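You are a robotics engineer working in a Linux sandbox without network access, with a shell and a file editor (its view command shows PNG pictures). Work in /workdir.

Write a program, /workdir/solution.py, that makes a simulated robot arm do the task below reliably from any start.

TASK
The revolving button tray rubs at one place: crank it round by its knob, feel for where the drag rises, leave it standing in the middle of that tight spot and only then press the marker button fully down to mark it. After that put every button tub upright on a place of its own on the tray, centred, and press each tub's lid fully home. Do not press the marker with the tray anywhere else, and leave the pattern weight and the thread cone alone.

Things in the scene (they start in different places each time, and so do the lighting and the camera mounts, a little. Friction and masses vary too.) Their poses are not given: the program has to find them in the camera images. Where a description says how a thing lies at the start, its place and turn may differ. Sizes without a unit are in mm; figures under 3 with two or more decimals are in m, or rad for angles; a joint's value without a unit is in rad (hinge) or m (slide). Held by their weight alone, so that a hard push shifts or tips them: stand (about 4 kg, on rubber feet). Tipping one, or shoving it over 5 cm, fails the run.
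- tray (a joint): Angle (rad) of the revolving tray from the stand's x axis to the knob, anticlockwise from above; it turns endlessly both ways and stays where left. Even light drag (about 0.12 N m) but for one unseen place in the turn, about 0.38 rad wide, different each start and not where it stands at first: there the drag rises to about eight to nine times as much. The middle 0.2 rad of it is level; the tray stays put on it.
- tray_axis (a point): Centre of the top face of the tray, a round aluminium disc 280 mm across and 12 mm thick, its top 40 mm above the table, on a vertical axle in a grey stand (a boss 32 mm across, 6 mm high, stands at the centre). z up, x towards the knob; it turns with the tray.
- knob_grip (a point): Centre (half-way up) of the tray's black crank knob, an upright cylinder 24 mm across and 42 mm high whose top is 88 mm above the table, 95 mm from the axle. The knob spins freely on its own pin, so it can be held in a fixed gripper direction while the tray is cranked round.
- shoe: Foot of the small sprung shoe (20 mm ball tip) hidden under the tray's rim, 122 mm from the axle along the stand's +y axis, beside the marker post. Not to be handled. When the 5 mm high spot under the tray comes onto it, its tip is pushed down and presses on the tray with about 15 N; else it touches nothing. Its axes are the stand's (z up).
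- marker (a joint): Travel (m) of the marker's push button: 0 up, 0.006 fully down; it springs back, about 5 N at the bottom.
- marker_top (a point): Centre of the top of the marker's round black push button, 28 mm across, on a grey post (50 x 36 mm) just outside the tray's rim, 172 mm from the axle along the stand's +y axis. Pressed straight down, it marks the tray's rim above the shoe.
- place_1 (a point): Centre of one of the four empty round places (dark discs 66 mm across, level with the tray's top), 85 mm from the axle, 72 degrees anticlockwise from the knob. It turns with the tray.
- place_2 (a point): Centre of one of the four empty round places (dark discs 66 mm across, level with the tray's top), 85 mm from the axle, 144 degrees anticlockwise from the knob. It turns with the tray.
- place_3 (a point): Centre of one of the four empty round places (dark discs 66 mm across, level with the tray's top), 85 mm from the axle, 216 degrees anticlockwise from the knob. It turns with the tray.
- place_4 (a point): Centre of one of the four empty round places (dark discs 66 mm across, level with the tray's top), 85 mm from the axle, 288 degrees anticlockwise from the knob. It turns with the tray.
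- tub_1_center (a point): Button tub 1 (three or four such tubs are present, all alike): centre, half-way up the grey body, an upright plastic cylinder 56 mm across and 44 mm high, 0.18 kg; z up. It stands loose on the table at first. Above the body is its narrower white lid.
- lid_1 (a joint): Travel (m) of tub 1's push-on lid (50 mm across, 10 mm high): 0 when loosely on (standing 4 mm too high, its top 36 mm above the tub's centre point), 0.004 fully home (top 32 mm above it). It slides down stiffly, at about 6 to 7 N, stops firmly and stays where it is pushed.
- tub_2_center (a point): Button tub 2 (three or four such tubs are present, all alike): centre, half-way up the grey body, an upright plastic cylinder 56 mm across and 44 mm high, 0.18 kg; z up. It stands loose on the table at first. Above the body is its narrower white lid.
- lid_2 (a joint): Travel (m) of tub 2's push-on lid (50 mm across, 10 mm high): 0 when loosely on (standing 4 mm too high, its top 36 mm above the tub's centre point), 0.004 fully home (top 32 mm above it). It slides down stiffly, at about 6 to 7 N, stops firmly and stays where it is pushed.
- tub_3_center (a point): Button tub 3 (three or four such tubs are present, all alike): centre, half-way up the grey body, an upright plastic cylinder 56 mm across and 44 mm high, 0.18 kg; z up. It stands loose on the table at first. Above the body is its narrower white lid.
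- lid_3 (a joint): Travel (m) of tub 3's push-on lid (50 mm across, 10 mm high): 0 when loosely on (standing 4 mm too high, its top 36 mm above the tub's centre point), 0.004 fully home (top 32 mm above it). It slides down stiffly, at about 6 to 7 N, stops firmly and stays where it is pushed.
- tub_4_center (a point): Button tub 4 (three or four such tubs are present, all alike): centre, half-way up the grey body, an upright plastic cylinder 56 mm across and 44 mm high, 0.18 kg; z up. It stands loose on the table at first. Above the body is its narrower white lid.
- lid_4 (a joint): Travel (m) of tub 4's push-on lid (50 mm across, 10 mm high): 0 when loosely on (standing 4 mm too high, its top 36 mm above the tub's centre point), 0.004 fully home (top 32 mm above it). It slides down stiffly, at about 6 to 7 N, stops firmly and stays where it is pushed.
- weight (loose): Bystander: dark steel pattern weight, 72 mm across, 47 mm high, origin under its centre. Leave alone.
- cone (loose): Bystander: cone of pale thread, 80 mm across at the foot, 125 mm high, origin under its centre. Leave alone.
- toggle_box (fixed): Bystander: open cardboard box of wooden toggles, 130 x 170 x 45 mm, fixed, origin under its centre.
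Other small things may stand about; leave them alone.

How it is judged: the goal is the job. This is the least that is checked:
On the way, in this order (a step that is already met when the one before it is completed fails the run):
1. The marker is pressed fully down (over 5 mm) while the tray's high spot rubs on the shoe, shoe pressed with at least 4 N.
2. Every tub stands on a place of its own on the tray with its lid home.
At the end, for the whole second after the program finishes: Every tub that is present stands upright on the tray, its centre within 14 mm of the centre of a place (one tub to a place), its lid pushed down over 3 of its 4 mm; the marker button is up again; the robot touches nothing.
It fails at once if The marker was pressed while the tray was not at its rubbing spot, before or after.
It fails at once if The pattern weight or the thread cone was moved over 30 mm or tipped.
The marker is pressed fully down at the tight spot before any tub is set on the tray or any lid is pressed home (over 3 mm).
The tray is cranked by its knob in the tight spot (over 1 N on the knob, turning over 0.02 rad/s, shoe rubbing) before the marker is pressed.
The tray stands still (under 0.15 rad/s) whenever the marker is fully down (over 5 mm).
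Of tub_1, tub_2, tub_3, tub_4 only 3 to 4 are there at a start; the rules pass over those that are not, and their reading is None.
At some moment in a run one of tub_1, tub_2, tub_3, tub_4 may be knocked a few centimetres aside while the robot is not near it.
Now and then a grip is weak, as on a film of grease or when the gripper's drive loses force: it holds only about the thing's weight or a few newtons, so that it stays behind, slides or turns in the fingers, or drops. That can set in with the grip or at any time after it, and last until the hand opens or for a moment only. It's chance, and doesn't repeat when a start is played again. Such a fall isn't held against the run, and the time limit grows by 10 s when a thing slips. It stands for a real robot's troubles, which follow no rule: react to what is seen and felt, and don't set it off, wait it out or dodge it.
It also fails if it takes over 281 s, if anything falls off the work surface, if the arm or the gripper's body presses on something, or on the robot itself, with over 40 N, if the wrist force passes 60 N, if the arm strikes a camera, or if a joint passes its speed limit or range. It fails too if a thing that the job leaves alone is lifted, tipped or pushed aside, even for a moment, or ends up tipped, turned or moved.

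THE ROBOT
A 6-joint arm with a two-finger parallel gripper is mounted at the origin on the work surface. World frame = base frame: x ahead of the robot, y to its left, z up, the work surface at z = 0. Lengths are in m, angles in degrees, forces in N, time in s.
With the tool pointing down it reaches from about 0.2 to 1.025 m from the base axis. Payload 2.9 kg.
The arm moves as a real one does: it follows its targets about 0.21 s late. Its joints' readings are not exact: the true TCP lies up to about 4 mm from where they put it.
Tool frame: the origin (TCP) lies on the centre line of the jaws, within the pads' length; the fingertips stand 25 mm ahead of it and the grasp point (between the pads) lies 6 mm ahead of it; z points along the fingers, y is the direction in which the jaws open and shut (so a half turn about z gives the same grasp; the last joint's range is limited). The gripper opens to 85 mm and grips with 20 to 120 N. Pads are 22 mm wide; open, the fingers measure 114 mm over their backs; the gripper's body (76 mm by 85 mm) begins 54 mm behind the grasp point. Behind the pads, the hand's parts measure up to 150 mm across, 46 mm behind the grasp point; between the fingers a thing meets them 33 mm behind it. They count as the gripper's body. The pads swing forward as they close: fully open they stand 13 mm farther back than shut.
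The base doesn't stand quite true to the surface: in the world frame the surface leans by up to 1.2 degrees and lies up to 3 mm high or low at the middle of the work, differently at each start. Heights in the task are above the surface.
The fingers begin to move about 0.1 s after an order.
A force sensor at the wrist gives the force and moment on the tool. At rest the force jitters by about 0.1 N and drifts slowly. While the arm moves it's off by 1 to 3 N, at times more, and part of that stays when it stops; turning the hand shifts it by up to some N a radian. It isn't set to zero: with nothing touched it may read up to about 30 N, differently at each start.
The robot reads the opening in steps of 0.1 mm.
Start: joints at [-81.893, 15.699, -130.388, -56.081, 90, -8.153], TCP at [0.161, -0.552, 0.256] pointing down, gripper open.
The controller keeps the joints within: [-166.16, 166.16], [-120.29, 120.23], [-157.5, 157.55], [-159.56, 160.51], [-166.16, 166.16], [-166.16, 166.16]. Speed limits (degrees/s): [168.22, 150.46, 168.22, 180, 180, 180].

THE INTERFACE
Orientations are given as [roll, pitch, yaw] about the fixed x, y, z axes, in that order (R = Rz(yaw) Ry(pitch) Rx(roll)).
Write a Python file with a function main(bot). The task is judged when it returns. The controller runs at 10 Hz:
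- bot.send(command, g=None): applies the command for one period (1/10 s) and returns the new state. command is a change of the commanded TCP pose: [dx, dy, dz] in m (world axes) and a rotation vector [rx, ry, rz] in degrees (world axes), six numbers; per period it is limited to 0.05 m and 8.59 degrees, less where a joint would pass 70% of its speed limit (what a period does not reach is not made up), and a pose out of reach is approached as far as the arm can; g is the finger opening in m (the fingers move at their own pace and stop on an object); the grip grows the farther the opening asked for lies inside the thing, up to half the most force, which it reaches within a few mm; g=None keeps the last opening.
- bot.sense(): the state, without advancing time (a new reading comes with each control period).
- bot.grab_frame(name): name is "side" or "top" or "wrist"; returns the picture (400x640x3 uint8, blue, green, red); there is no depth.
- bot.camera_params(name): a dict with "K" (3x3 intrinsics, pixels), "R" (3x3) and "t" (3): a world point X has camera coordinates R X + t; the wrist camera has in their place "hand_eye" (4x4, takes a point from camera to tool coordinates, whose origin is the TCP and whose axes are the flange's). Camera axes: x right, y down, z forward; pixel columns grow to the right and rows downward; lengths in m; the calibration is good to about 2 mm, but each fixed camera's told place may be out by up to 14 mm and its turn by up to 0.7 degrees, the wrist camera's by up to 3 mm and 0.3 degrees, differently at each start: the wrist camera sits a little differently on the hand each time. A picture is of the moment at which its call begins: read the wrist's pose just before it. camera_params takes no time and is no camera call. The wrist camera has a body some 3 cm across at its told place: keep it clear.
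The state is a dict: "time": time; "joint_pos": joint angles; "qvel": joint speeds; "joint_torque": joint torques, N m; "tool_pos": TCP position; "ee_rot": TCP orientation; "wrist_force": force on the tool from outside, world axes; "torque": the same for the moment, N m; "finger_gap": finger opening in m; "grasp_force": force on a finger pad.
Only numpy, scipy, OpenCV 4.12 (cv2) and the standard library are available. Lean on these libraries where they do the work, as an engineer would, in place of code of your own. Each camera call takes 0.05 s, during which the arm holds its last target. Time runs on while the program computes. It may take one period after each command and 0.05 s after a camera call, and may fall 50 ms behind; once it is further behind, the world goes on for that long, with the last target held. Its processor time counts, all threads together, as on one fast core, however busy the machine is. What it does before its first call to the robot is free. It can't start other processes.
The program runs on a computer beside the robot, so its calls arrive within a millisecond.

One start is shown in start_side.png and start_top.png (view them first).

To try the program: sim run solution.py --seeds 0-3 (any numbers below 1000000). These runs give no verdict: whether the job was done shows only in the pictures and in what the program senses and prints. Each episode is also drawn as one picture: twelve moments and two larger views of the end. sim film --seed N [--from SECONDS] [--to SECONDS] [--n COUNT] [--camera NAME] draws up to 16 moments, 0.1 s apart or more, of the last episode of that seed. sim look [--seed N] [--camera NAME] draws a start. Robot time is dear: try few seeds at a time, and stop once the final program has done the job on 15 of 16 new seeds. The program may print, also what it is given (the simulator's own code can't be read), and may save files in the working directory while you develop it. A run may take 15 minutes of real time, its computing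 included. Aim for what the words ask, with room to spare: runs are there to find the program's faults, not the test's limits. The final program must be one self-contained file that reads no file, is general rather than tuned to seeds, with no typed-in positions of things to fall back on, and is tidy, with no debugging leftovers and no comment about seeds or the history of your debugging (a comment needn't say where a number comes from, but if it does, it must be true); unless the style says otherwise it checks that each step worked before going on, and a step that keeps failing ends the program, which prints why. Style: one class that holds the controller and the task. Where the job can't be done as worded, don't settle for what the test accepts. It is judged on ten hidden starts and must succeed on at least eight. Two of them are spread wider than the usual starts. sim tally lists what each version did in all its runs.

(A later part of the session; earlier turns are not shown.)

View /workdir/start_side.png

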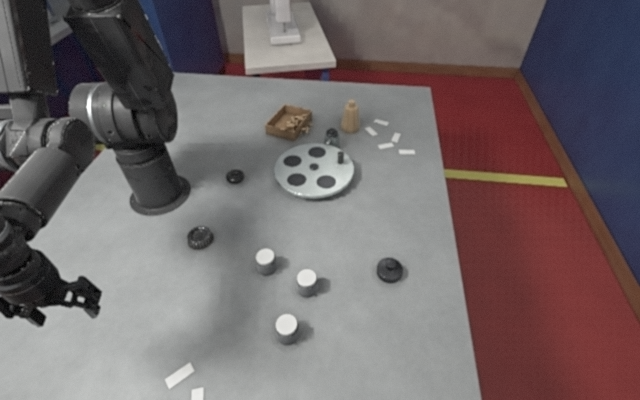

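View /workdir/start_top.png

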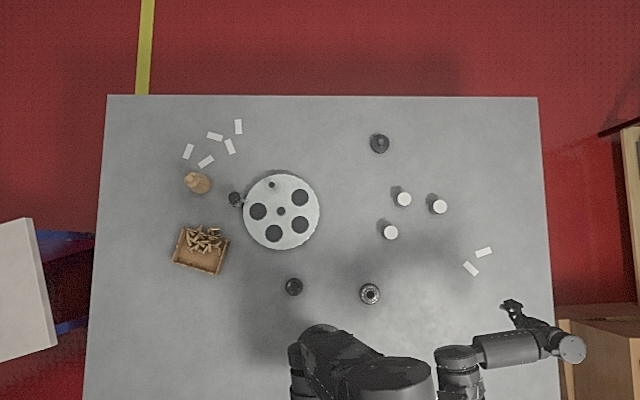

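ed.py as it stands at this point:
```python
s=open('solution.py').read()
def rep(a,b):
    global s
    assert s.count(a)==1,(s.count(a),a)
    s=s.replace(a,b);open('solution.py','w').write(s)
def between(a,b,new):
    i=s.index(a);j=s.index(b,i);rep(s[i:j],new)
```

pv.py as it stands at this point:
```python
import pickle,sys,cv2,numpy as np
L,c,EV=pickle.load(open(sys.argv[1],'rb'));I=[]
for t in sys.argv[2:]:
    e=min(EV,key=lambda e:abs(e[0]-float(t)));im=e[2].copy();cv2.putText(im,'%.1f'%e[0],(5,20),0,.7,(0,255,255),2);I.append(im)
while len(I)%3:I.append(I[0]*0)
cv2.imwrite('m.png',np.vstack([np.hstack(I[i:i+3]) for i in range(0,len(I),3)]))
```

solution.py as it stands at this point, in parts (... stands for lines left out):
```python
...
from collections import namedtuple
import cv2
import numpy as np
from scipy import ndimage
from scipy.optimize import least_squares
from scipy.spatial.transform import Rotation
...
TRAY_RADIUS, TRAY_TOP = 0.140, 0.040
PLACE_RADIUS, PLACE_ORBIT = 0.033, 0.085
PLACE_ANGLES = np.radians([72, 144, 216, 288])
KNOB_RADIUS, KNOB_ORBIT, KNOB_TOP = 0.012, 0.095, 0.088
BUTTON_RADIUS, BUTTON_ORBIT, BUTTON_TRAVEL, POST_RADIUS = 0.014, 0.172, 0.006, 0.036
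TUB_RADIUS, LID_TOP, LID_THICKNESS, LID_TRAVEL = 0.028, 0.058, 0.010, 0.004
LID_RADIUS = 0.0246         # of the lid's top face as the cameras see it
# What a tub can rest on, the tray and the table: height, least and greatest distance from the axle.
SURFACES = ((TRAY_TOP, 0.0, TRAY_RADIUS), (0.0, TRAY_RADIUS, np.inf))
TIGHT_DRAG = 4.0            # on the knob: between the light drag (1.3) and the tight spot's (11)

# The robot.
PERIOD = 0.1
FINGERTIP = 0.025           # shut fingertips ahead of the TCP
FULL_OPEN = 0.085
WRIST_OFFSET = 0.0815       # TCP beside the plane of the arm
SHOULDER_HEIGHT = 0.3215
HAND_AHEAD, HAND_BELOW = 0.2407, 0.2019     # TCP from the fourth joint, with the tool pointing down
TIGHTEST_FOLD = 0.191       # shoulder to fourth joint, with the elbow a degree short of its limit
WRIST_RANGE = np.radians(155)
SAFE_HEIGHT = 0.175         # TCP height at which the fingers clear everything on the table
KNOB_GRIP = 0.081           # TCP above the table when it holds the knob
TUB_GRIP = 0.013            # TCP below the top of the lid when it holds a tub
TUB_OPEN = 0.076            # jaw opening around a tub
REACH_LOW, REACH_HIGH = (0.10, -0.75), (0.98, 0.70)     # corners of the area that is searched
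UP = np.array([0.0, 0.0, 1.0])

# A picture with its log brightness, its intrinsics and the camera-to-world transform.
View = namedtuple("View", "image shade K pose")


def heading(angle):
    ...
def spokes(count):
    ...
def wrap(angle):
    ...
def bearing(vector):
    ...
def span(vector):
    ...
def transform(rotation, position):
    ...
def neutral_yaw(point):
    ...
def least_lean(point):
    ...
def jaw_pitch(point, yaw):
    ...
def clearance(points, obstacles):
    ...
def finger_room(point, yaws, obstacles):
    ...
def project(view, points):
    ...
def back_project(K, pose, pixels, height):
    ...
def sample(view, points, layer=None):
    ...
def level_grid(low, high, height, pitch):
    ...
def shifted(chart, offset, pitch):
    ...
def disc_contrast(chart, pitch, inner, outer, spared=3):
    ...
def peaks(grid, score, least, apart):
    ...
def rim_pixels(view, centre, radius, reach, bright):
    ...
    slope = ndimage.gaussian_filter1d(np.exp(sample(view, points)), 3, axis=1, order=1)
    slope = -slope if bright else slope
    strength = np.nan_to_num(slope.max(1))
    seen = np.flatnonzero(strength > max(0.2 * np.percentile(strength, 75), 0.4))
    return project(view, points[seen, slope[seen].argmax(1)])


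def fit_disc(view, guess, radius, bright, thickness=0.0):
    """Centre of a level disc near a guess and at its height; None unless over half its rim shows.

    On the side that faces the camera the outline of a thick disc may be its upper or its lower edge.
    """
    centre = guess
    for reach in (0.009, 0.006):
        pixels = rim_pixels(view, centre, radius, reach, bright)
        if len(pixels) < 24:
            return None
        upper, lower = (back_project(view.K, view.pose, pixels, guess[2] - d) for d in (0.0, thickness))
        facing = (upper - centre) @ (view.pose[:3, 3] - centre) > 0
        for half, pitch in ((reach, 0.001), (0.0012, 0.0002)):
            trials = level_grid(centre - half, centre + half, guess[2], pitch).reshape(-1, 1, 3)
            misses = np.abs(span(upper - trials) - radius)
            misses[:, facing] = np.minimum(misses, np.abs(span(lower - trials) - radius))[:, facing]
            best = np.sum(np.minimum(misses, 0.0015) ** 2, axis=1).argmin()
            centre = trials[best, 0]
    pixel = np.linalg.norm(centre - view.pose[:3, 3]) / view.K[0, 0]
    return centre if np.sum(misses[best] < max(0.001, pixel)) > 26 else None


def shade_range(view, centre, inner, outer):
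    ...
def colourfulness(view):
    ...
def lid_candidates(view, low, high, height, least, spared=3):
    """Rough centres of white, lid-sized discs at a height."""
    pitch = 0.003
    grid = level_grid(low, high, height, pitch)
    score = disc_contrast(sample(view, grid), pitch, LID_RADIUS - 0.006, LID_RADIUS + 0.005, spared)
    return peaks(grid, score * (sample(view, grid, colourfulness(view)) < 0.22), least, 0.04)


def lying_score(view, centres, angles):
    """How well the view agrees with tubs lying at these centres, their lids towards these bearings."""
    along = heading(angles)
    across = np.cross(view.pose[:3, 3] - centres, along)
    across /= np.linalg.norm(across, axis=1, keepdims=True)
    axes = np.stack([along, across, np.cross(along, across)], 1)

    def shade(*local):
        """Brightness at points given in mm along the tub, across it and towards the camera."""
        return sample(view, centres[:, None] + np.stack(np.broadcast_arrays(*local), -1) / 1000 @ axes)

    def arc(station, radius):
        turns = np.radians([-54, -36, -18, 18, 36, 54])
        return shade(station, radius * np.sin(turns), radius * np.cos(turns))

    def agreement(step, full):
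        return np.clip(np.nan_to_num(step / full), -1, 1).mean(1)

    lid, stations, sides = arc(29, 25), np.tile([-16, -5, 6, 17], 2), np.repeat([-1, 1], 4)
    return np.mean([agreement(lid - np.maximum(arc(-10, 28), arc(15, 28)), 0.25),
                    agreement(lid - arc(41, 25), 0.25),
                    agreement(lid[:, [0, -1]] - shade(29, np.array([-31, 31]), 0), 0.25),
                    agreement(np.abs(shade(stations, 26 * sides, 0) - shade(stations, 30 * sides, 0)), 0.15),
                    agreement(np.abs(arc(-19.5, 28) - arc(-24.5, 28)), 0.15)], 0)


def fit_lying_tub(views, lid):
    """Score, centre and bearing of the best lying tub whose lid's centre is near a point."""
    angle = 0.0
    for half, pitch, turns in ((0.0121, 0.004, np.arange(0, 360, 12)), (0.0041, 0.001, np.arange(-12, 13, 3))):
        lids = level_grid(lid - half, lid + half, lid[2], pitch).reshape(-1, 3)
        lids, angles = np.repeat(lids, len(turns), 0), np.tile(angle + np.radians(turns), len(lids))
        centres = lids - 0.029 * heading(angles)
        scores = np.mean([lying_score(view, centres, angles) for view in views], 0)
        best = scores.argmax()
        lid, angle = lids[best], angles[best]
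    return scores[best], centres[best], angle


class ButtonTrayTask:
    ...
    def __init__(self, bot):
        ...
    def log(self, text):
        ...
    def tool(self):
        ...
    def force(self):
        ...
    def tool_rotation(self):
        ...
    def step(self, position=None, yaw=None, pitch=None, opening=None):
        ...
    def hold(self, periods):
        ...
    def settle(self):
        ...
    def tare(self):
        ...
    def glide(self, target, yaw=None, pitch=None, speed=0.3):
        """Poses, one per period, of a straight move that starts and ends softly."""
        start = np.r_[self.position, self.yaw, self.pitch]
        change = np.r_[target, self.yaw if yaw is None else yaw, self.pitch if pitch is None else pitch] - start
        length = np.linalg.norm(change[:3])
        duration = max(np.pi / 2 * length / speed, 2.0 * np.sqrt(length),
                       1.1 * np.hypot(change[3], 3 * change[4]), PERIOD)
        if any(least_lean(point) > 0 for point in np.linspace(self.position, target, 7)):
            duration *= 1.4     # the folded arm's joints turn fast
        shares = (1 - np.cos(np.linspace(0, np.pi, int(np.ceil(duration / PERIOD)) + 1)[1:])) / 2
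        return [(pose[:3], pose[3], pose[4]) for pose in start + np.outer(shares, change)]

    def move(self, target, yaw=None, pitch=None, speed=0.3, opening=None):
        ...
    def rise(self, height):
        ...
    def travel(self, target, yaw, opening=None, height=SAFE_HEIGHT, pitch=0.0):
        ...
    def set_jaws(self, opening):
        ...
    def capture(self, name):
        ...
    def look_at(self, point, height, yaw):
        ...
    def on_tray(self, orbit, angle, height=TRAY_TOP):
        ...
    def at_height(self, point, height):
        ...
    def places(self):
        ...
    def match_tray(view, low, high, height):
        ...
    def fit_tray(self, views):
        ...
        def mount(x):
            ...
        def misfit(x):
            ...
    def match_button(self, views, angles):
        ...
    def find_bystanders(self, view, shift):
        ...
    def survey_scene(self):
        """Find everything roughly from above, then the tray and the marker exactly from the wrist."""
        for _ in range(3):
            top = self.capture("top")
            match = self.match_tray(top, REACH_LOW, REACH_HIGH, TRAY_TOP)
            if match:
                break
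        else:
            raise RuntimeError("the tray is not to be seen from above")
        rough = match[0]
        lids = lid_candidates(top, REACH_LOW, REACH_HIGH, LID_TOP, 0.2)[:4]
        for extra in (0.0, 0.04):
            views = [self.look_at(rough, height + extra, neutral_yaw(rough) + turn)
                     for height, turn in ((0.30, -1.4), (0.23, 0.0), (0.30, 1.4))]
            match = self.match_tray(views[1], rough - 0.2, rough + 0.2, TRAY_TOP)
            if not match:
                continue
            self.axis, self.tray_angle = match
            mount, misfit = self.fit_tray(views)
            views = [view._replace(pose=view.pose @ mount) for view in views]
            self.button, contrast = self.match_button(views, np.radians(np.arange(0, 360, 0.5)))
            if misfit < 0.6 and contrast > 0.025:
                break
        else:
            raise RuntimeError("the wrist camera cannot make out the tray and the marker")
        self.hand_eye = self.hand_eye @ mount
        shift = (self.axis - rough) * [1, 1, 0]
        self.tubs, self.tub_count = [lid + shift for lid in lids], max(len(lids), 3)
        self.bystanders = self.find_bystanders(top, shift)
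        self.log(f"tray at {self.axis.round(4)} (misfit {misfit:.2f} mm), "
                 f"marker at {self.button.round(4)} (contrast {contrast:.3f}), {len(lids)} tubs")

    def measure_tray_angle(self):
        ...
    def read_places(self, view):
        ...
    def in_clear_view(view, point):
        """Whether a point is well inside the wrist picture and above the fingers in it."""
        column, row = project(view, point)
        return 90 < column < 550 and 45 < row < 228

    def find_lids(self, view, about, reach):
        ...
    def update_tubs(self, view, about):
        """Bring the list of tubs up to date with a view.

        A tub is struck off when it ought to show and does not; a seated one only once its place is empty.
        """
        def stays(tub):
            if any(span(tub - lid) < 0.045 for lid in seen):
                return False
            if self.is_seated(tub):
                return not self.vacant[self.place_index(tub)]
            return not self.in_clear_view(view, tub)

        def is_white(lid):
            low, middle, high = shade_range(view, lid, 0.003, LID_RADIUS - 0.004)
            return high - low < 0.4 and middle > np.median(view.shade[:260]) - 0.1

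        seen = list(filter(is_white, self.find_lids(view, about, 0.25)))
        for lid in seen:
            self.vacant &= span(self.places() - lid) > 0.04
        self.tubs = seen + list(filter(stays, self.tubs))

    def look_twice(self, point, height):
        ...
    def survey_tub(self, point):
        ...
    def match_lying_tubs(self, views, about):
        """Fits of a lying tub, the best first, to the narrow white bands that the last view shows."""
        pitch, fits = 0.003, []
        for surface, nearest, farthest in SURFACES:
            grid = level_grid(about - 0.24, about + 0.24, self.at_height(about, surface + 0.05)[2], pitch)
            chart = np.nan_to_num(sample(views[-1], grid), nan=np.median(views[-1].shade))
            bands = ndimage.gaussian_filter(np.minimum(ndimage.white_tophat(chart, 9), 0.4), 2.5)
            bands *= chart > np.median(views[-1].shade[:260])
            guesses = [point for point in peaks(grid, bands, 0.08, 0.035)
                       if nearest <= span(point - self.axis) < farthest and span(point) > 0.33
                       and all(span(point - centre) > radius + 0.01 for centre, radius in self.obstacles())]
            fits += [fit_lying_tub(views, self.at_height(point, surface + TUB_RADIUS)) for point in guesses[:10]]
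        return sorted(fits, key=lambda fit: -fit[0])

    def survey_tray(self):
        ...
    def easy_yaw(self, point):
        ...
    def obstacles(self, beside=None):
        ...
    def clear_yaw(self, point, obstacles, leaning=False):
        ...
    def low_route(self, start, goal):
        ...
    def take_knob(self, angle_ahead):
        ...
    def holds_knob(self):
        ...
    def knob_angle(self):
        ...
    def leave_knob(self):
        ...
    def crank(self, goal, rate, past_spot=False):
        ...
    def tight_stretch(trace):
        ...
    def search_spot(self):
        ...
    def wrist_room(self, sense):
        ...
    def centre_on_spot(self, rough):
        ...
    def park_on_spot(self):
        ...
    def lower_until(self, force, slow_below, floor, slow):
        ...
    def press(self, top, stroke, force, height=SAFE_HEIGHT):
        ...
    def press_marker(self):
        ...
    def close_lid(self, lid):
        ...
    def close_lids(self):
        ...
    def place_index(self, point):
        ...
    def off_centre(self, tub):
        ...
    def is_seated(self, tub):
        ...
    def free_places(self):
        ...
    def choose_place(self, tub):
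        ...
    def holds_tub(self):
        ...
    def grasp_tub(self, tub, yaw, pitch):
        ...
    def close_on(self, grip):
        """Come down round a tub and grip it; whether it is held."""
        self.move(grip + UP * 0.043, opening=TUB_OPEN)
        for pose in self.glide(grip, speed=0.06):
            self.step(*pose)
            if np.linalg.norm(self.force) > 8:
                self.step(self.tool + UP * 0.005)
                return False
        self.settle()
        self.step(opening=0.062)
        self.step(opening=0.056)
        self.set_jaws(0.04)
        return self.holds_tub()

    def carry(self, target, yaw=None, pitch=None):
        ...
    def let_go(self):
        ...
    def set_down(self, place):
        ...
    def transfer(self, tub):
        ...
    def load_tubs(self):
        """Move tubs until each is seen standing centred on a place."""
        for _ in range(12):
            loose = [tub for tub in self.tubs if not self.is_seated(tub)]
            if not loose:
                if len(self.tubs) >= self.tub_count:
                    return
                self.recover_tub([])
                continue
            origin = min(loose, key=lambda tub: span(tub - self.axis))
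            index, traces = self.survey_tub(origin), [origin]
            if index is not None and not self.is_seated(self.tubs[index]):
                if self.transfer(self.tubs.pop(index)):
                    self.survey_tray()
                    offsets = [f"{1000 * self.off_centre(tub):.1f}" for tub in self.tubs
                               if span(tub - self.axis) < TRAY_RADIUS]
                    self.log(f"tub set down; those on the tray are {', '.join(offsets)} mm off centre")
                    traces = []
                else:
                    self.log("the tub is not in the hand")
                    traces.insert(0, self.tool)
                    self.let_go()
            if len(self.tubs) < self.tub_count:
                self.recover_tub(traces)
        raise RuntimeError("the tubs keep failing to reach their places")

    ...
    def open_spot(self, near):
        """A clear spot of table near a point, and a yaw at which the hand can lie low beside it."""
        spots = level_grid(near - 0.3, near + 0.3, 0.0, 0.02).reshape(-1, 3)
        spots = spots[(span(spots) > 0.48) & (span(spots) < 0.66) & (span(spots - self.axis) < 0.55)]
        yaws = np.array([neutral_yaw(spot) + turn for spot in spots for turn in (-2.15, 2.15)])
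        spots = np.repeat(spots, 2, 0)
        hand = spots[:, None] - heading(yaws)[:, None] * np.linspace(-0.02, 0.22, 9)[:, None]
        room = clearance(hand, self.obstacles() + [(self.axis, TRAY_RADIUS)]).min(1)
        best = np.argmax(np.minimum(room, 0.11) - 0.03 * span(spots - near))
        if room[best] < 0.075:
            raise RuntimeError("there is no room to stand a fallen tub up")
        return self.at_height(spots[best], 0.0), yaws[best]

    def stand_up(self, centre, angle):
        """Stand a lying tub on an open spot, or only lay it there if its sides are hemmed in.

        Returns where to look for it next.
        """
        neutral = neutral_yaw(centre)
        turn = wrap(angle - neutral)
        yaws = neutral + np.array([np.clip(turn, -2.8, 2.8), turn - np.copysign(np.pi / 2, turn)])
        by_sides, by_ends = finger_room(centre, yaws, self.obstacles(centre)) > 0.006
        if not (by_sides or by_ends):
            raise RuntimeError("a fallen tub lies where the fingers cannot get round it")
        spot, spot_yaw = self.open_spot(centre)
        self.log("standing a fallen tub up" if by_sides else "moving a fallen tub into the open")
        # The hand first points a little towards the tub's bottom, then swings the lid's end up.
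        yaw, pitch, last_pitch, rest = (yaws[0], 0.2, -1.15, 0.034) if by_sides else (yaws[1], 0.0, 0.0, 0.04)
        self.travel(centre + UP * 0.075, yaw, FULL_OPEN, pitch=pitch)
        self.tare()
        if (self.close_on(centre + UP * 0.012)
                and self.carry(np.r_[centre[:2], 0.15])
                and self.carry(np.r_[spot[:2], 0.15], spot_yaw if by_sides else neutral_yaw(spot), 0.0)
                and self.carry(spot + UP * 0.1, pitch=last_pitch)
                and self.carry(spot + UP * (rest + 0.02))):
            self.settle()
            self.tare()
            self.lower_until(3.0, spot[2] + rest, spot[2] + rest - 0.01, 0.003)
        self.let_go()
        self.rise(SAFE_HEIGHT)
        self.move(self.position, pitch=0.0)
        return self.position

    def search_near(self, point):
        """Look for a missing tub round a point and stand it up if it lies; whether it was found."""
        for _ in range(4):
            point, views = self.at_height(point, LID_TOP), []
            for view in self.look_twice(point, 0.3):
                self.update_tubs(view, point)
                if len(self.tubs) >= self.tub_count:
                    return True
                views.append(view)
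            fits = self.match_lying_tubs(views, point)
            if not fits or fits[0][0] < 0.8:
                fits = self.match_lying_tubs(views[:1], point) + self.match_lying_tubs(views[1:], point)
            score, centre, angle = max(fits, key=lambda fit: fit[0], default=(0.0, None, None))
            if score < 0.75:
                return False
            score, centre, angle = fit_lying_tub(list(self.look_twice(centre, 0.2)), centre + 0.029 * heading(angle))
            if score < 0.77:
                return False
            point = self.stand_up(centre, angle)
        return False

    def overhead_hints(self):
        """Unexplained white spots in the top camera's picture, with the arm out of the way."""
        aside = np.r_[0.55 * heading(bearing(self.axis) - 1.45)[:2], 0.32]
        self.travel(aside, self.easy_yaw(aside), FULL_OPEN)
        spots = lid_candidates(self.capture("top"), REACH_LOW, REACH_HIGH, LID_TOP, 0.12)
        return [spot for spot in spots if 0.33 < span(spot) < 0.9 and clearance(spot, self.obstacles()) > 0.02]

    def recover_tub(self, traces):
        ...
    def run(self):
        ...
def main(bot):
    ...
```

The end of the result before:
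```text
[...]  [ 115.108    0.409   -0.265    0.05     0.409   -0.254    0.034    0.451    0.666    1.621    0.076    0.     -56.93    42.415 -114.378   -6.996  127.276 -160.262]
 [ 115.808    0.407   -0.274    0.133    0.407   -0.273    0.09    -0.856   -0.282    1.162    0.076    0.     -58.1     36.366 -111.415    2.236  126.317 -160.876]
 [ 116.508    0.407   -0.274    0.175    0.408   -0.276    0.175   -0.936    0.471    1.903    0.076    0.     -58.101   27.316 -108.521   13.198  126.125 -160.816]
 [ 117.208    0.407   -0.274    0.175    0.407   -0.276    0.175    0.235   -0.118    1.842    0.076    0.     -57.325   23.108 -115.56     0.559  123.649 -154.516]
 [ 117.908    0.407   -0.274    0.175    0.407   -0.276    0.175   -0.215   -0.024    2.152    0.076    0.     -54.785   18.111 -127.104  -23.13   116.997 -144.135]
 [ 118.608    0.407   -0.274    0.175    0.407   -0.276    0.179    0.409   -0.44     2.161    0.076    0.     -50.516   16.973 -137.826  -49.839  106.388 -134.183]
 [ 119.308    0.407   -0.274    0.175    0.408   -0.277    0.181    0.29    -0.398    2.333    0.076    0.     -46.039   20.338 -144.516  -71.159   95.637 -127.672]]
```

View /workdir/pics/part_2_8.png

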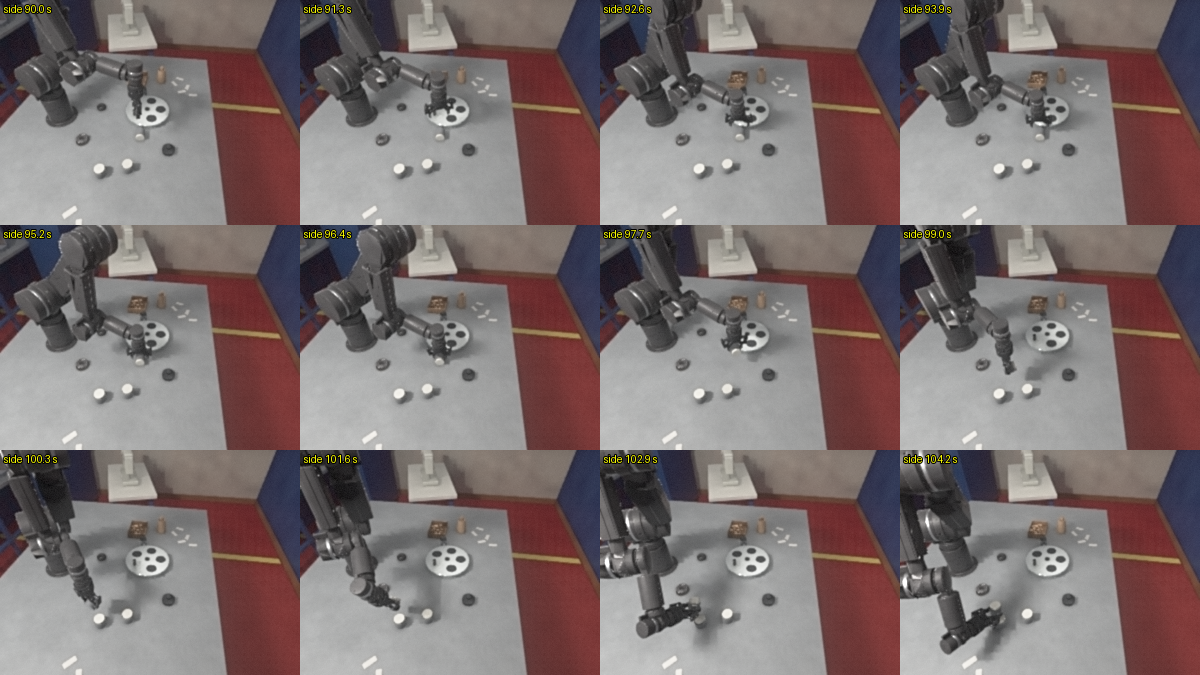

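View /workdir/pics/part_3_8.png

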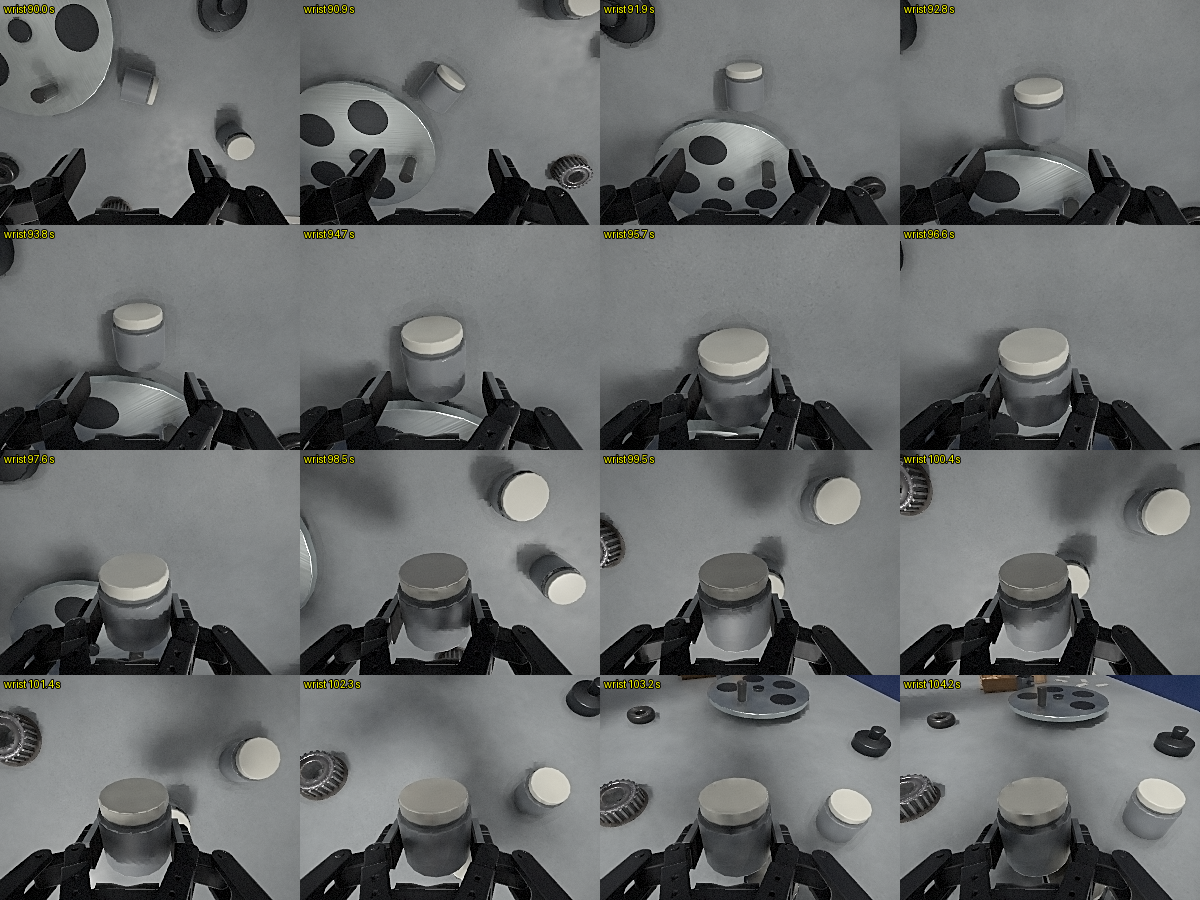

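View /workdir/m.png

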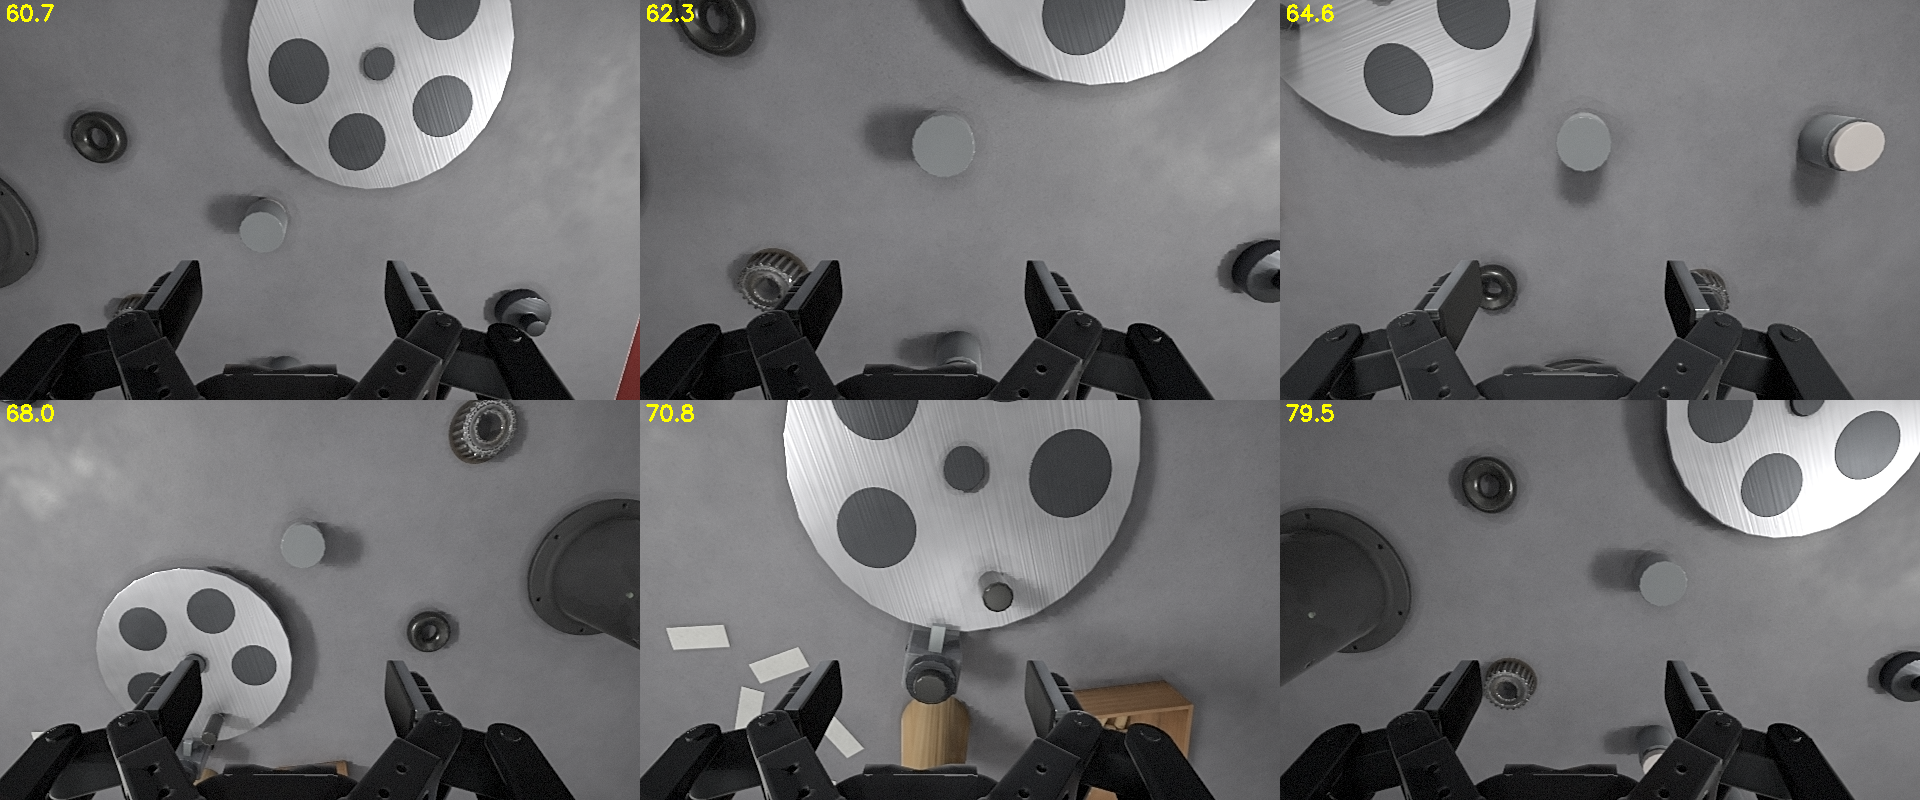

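```bash
cd /workdir; python3 - <<'E'
from ed import rep,between
rep('bright, thickness=0.0):\n    """Centre of a level disc near a guess and at its height; None unless over half its rim shows.','bright, thickness=0.0, share=0.55):\n    """Centre of a level disc near a guess and at its height; None unless that share of its rim shows.')
rep("max(0.001, pixel)) > 26 else","max(0.001, pixel)) > 48 * share else")
rep("def lying_score",'''def fit_upturned_tub(view, guess):
    """Centre of the bottom of a tub that stands on its lid, or None."""
    return fit_disc(view, guess, TUB_RADIUS - 0.0004, True, share=0.8)


def lying_score''')
rep("            return high - low < 0.4 and middle > np.median(view.shade[:260]) - 0.1\n","            return (high - low < 0.4 and middle > np.median(view.shade[:FINGER_ROW]) - 0.1\n                    and fit_upturned_tub(view, lid) is None)\n")
rep("def is_white(lid)","def is_lid(lid)");rep("filter(is_white","filter(is_lid")
rep("views[-1].shade[:260]","views[-1].shade[:FINGER_ROW]");rep("45 < row < 228","45 < row < FINGER_ROW - 32")
rep("FULL_OPEN = 0.085\n","FULL_OPEN = 0.085\nFINGER_ROW = 260            # the fingers show below this row of the wrist picture\n")
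rep("            return not self.in_clear_view(view, tub)","            return span(tub - about) > TRAY_RADIUS or not self.in_clear_view(view, tub)")
rep("        lids = lid_candidates(top, REACH_LOW, REACH_HIGH, LID_TOP, 0.2)[:4]\n","""        lids = [lid for lid in lid_candidates(top, REACH_LOW, REACH_HIGH, LID_TOP, 0.2)
                if span(lid) > NEAREST_TUB and span(lid - rough) > TRAY_RADIUS][:4]
""")
import ed
ed.s=ed.s.replace("span(point) > 0.33","span(point) > NEAREST_TUB").replace("0.33 < span(spot)","NEAREST_TUB < span(spot)")
rep("REACH_LOW, REACH_HIGH = (","NEAREST_TUB = 0.33          # nearer to the base than this the hand cannot take a tub\nREACH_LOW, REACH_HIGH = (")
between("            index, traces = self.survey_tub",'        raise RuntimeError("the tubs keep','''            index = self.survey_tub(origin)
            if index is None:
                if len(self.tubs) < self.tub_count and not self.search_near(origin):
                    self.log(f"there is no tub at {origin[:2].round(3)} after all")
                    self.tub_count = max(len(self.tubs), FEWEST_TUBS)
            elif not self.is_seated(self.tubs[index]):
                self.tub_count = int(np.clip(len(self.tubs), FEWEST_TUBS, len(PLACE_ANGLES)))
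                if self.transfer(self.tubs.pop(index)):
                    self.survey_tray()
                    offsets = [f"{1000 * self.off_centre(tub):.1f}" for tub in self.tubs
                               if span(tub - self.axis) < TRAY_RADIUS]
                    self.log(f"tub set down; those on the tray are {', '.join(offsets)} mm off centre")
                    traces = []
                else:
                    self.log("the tub is not in the hand")
                    traces = [self.tool, origin]
                    self.let_go()
                if len(self.tubs) < self.tub_count:
                    self.recover_tub(traces)
''')
rep("max(len(lids), 3)","max(len(lids), FEWEST_TUBS)")
rep("# What a tub can rest","FEWEST_TUBS = 3\n# What a tub can rest")
between("    def search_near","    def overhead_hints",'''    def find_fallen_tub(self, views, about):
        """Body centre of a lying or upturned tub and the yaw to take it with, confirmed up close; or None."""
        for surface, nearest, farthest in SURFACES:
            level = self.at_height(about, surface + LID_TOP)[2]
            for guess in lid_candidates(views[0], about - 0.2, about + 0.2, level, 0.04, spared=7)[:14]:
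                if nearest <= span(guess - self.axis) < farthest and clearance(guess, self.obstacles()) > 0.02:
                    bottom = fit_upturned_tub(views[0], guess)
                    if bottom is not None:
                        bottom = fit_upturned_tub(self.look_at(bottom, 0.2, self.easy_yaw(bottom)), bottom)
                    if bottom is not None:
                        return bottom - UP * 0.026, self.clear_yaw(bottom, self.obstacles(bottom))
        for chosen in (views, views[::-1], views[:1], views[1:]):
            for score, centre, angle in self.match_lying_tubs(chosen, about)[:1]:
                if score > 0.8:
                    close = list(self.look_twice(centre, 0.2))
                    score, centre, angle = fit_lying_tub(close, centre + LID_MIDDLE * heading(angle))
                    if score > 0.77:
                        return centre, angle
        return None

    def search_near(self, point):
        """Look for a missing tub round a point and stand it up if it has fallen; whether it was found."""
        for _ in range(4):
            point, views = self.at_height(point, LID_TOP), []
            for view in self.look_twice(point, 0.3):
                self.update_tubs(view, point)
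                if len(self.tubs) >= self.tub_count:
                    return True
                views.append(view)
            fallen = self.find_fallen_tub(views, point)
            if fallen is None:
                return False
            point = self.stand_up(*fallen)
        return False

''')
rep("lids - 0.029 * heading","lids - LID_MIDDLE * heading")
rep("FEWEST_TUBS = 3","LID_MIDDLE = 0.029          # from the centre of the tub's body\nFEWEST_TUBS = 3")
rep("(-2.15, 2.15)","(-2.0, 2.0)");rep("3 * change[4]","2.2 * change[4]")
rep("        Returns where to look for it next.","        An upturned tub comes to lie on its side. Returns where to look for the tub next.")
rep("        self.set_jaws(0.04)\n","        self.step(self.position + UP * 0.0006)      # the pads swing down as they squeeze\n        self.set_jaws(0.04)\n")
rep("        self.step(opening=0.056)\n        self.step(self.position + UP * 0.0006)  ","        self.step(self.position + UP * 0.0006, opening=0.056)")
E
(cat solution.py inj.py; echo "inject([(.19,.1,2,.06)])"; cat dbg_tail.py) > tc.py
sim run tc.py --seeds 27,8,30,39 > c.txt; cat c.txt | grep -v -E 'low_route|take_knob|drag of|grasp_tub.*True'
```

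```text
seed 27: ran (203.44 s, 1.99 s of it while the program computed)
  peaks (forces smoothed over 0.04 s; joint_speed as a share of its limit): {'wrist_N': 32.95, 'joint_speed': 0.45}
  printed:
    [  9.4 s] tray at [0.5749 0.1531 0.0426] (misfit 0.18 mm), marker at [0.5952 0.3231 0.0924] (contrast 0.094), 3 tubs
    [ 19.6 s]    search_spot  -> 1.881397221074448 gap 0.0240 gf 9.4
    [ 36.1 s] tight spot's middle at 1.908 rad, tray left at 1.886 rad
    [ 45.6 s] pressed 6.5 mm down, ending at 11.3 N
    [ 57.4 s] INJECT 0.173
    [ 57.9 s] the tub is not in the hand
    [ 59.2 s] looking for a missing tub
    [ 67.6 s]    open_spot  -> (array([ 0.5283, -0.1929, -0.0033]), np.float64(-2.4954882142663313)) gap 0.0850 gf 0.0
    [ 67.6 s] standing a fallen tub up
    [ 75.8 s]    stand_up  -> [0.4658 0.0241 0.175 ] gap 0.0760 gf 0.0
    [ 84.0 s]    open_spot  -> (array([ 0.5276, -0.1928, -0.0033]), np.float64(-2.495966377108485)) gap 0.0850 gf 0.0
    [ 84.0 s] standing a fallen tub up
    [109.0 s]    stand_up  -> [ 0.5422 -0.1818  0.175 ] gap 0.0760 gf 0.0
    [129.9 s] tub set down; those on the tray are 2.5 mm off centre
    [153.8 s] tub set down; those on the tray are 2.2, 1.6 mm off centre
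    [176.3 s] tub set down; those on the tray are 2.1, 1.9, 2.2 mm off centre
    [183.9 s] pressed 3.4 mm down, ending at 16.7 N
    [191.5 s] pressed 4.3 mm down, ending at 14.6 N
    [199.4 s] pressed 3.7 mm down, ending at 13.4 N
    [202.0 s] done: tight spot marked, 3 tubs centred on their places, lids home
    d/r_613.pk
seed 8: ran (90.44 s, 3.54 s of it while the program computed)
  peaks (forces smoothed over 0.04 s; joint_speed as a share of its limit): {'wrist_N': 31.7, 'joint_speed': 0.46}
  printed:
    [  9.1 s] tray at [0.5435 0.0941 0.0395] (misfit 0.21 mm), marker at [0.4922 0.2581 0.0856] (contrast 0.094), 4 tubs
    [ 27.2 s]    search_spot  -> 3.8519350137964086 gap 0.0240 gf 0.8
    [ 42.9 s] tight spot's middle at 3.870 rad, tray left at 3.851 rad
    [ 52.6 s] pressed 6.7 mm down, ending at 13.4 N
    [ 63.2 s] INJECT 0.184
    [ 63.7 s] the tub is not in the hand
    [ 65.0 s] looking for a missing tub
    [ 88.8 s] stopped: a tub is nowhere to be found
    d/r_26259.pk
seed 30: ran (181.05 s, 1.4 s of it while the program computed)
  peaks (forces smoothed over 0.04 s; joint_speed as a share of its limit): {'wrist_N': 34.55, 'joint_speed': 0.51}
  printed:
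    [  8.8 s] tray at [0.6027 0.0042 0.0378] (misfit 0.18 mm), marker at [0.5811 0.1753 0.0832] (contrast 0.086), 3 tubs
    [ 21.9 s]    search_spot  -> 1.8277498617971095 gap 0.0242 gf 2.8
    [ 37.4 s] tight spot's middle at 1.850 rad, tray left at 1.850 rad
    [ 46.5 s] pressed 6.3 mm down, ending at 14.3 N
    [ 56.7 s] INJECT 0.184
    [ 57.2 s] the tub is not in the hand
    [ 58.5 s] looking for a missing tub
    [ 66.9 s]    open_spot  -> (array([ 0.2756, -0.3963, -0.0038]), np.float64(0.8672734367749277)) gap 0.0850 gf 0.0
    [ 66.9 s] standing a fallen tub up
    [ 89.2 s]    stand_up  -> [ 0.2638 -0.4102  0.175 ] gap 0.0760 gf 0.0
    [110.2 s] tub set down; those on the tray are 1.9 mm off centre
    [132.8 s] tub set down; those on the tray are 2.8, 1.3 mm off centre
    [153.9 s] tub set down; those on the tray are 1.8, 1.3, 0.8 mm off centre
    [161.6 s] pressed 4.2 mm down, ending at 14.9 N
    [169.3 s] pressed 4.2 mm down, ending at 15.1 N
    [177.0 s] pressed 3.3 mm down, ending at 14.0 N
    [179.6 s] done: tight spot marked, 3 tubs centred on their places, lids home
    d/r_12237.pk
seed 39: ran (95.12 s, 3.52 s of it while the program computed)
  peaks (forces smoothed over 0.04 s; joint_speed as a share of its limit): {'wrist_N': 26.5, 'joint_speed': 0.45}
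  printed:
    [  9.4 s] tray at [0.611  0.1209 0.0429] (misfit 0.17 mm), marker at [0.6313 0.2908 0.0916] (contrast 0.092), 3 tubs
    [ 21.3 s]    search_spot  -> 1.8715610251005317 gap 0.0244 gf 4.7
    [ 36.8 s] tight spot's middle at 1.887 rad, tray left at 1.878 rad
    [ 45.8 s] pressed 6.6 mm down, ending at 12.4 N
    [ 56.1 s] INJECT 0.183
    [ 56.6 s] the tub is not in the hand
    [ 57.9 s] looking for a missing tub
    [ 93.5 s] stopped: a tub is nowhere to be found
    d/r_2353.pk
seed 8 drawn, picture: /workdir/pics/film_26_8.png
seed 27 drawn, picture: /workdir/pics/film_26_27.png
seed 30 drawn, picture: /workdir/pics/film_26_30.png
seed 39 drawn, picture: /workdir/pics/film_26_39.png
4 run
```

```bash
cd /workdir; cp d/r_26259.pk d/keep8.pk; cp d/r_2353.pk d/keep39.pk; python3 pv.py d/r_26259.pk 0 66.5 69; cp m.png m1.png; python3 pv.py d/r_2353.pk 59.5 62 67; cp m.png m2.png;python3 pv.py d/r_613.pk 65 67.5 78; python3 -c "
from solution import *;import pickle
np.set_printoptions(precision=3,suppress=True,linewidth=220)
cv2.imwrite('m.png',np.vstack([cv2.imread(f) for f in ('m1.png','m2.png','m.png')]))
import glob
for f in glob.glob('d/r_*'):
  t,n,im,K,P=pickle.load(open(f,'rb'))[2][0];v=View(im,np.log(cv2.cvtColor(im,cv2.COLOR_BGR2GRAY).astype('f4')+10),K,P)
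  print(f,*[np.r_[p[:2],sample(v,p[None],colourfulness(v)),np.median(sample(v,p+.04*spokes(16),colourfulness(v))),np.ptp(shade_range(v,p,.002,.016))].round(2) for p in lid_candidates(v,REACH_LOW,REACH_HIGH,LID_TOP,.2)])
L=pickle.load(open('d/r_613.pk','rb'))[0];print(L[(L[:,0]>71.5)&(L[:,0]<73.5),:12])"
```

View /workdir/m.png

```text
d/r_20857.pk [ 0.54 -0.26  0.02  0.02  0.02] [ 0.55 -0.36  0.02  0.02  0.03] [ 0.38 -0.45  0.02  0.02  0.05]
d/r_38511.pk [ 0.45 -0.21  0.07  0.03  0.03] [ 0.55 -0.1   0.07  0.03  0.04] [ 0.54 -0.33  0.08  0.03  0.03]
d/r_1252.pk [ 0.55 -0.36  0.03  0.03  0.03] [ 0.37 -0.24  0.03  0.03  0.03] [ 0.47 -0.23  0.03  0.03  0.03] [ 0.63 -0.21  0.03  0.03  0.03]
d/r_25689.pk [ 0.51 -0.17  0.03  0.02  0.03] [ 0.55 -0.41  0.03  0.02  0.02] [ 0.58 -0.31  0.04  0.02  0.03]
d/r_2353.pk [ 0.37 -0.46  0.06  0.05  0.03] [ 0.56 -0.16  0.06  0.05  0.03] [ 0.55 -0.31  0.06  0.05  0.04]
d/r_14631.pk [ 0.42 -0.15  0.04  0.03  0.03] [ 0.64 -0.11  0.05  0.03  0.03] [ 0.56 -0.23  0.04  0.03  0.03] [ 0.42 -0.35  0.04  0.03  0.03] [ 0.15 -0.73  0.02  0.02  0.64]
d/r_6876.pk [ 0.44 -0.21  0.04  0.03  0.03] [ 0.47 -0.44  0.05  0.03  0.03] [ 0.59 -0.42  0.05  0.03  0.03] [ 0.61 -0.12  0.04  0.03  0.03]
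d/r_26259.pk [ 0.43 -0.2   0.07  0.02  0.03] [ 0.5  -0.32  0.08  0.02  0.02] [ 0.37 -0.4   0.07  0.02  0.05] [ 0.15 -0.73  0.02  0.02  0.08]
d/r_35812.pk [ 0.53 -0.4   0.07  0.05  0.03] [ 0.47 -0.26  0.07  0.04  0.03] [ 0.5  -0.1   0.07  0.04  0.03] [ 0.67 -0.1   0.07  0.04  0.02]
d/r_18742.pk [ 0.39 -0.25  0.04  0.04  0.03] [ 0.68 -0.21  0.04  0.04  0.03] [ 0.53 -0.2   0.05  0.04  0.03] [ 0.52 -0.29  0.05  0.04  0.03]
d/r_613.pk [ 0.43 -0.31  0.06  0.02  0.03] [ 0.55 -0.44  0.06  0.02  0.03] [ 0.5  -0.22  0.05  0.02  0.03]
d/r_12237.pk [ 0.51 -0.35  0.04  0.03  0.03] [ 0.42 -0.34  0.04  0.03  0.03] [ 0.45 -0.25  0.04  0.03  0.02]
d/r_5538.pk [ 0.38 -0.27  0.06  0.01  0.02] [ 0.52 -0.14  0.06  0.    0.02] [ 0.53 -0.3   0.07  0.01  0.02] [ 0.62 -0.19  0.06  0.    0.03]
d/r_17615.pk [ 0.55 -0.28  0.06  0.02  0.03] [ 0.55 -0.13  0.05  0.02  0.05] [ 0.39 -0.3   0.05  0.02  0.03]
[[71.533  0.468  0.027  0.049  0.468  0.027  0.06  -0.437  0.831  0.34   0.076  0.   ]
 [71.633  0.468  0.027  0.045  0.468  0.027  0.054 -0.629  0.132 -0.061  0.076  0.   ]
 [71.733  0.468  0.027  0.041  0.468  0.027  0.05  -0.349  0.21   0.274  0.076  0.   ]
 [71.833  0.468  0.027  0.039  0.468  0.027  0.045 -0.171  0.076 -0.215  0.076  0.   ]
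 [71.933  0.468  0.027  0.039  0.468  0.027  0.042 -0.206 -0.136 -0.264  0.076  0.   ]
 [72.033  0.468  0.027  0.039  0.468  0.027  0.04  -0.076  0.071  0.122  0.076  0.   ]
 [72.133  0.468  0.027  0.039  0.468  0.027  0.04  -0.117 -0.02  -0.102  0.076  0.   ]
 [72.233  0.468  0.027  0.039  0.468  0.027  0.04  -0.231  0.034  0.109  0.076  0.   ]
 [72.333  0.468  0.027  0.039  0.468  0.027  0.04  -0.086  0.02  -0.062  0.076  0.   ]
 [72.433  0.468  0.027  0.039  0.468  0.027  0.039 -0.018  0.063 -0.229  0.063  0.   ]
 [72.533  0.468  0.027  0.039  0.468  0.027  0.039 -0.301 -0.077 -0.139  0.056  0.127]
 [72.633  0.468  0.027  0.039  0.469  0.027  0.04  -7.02  -1.396 15.171  0.054 59.991]
 [72.733  0.468  0.027  0.039  0.469  0.027  0.04   0.319 -0.479 -0.159  0.054 64.064]
 [72.833  0.468  0.027  0.039  0.469  0.027  0.04  -0.333  0.069 -1.082  0.055 14.93 ]
 [72.933  0.468  0.027  0.039  0.469  0.027  0.04  -0.049  0.4   -0.53   0.056  7.734]
 [73.033  0.468  0.027  0.043  0.469  0.027  0.04  -0.127  0.26  -0.501  0.056  7.55 ]
 [73.133  0.468  0.027  0.055  0.468  0.027  0.039  0.084 -0.494 -0.496  0.056  7.231]
 [73.233  0.468  0.027  0.073  0.469  0.027  0.043 -0.982 -0.012 -1.411  0.056  6.627]
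 [73.333  0.468  0.027  0.095  0.469  0.027  0.055 -0.797 -0.223  0.206  0.055  3.074]
 [73.433  0.468  0.027  0.116  0.469  0.027  0.072 -0.208  0.635  0.78   0.043  0.   ]]
```

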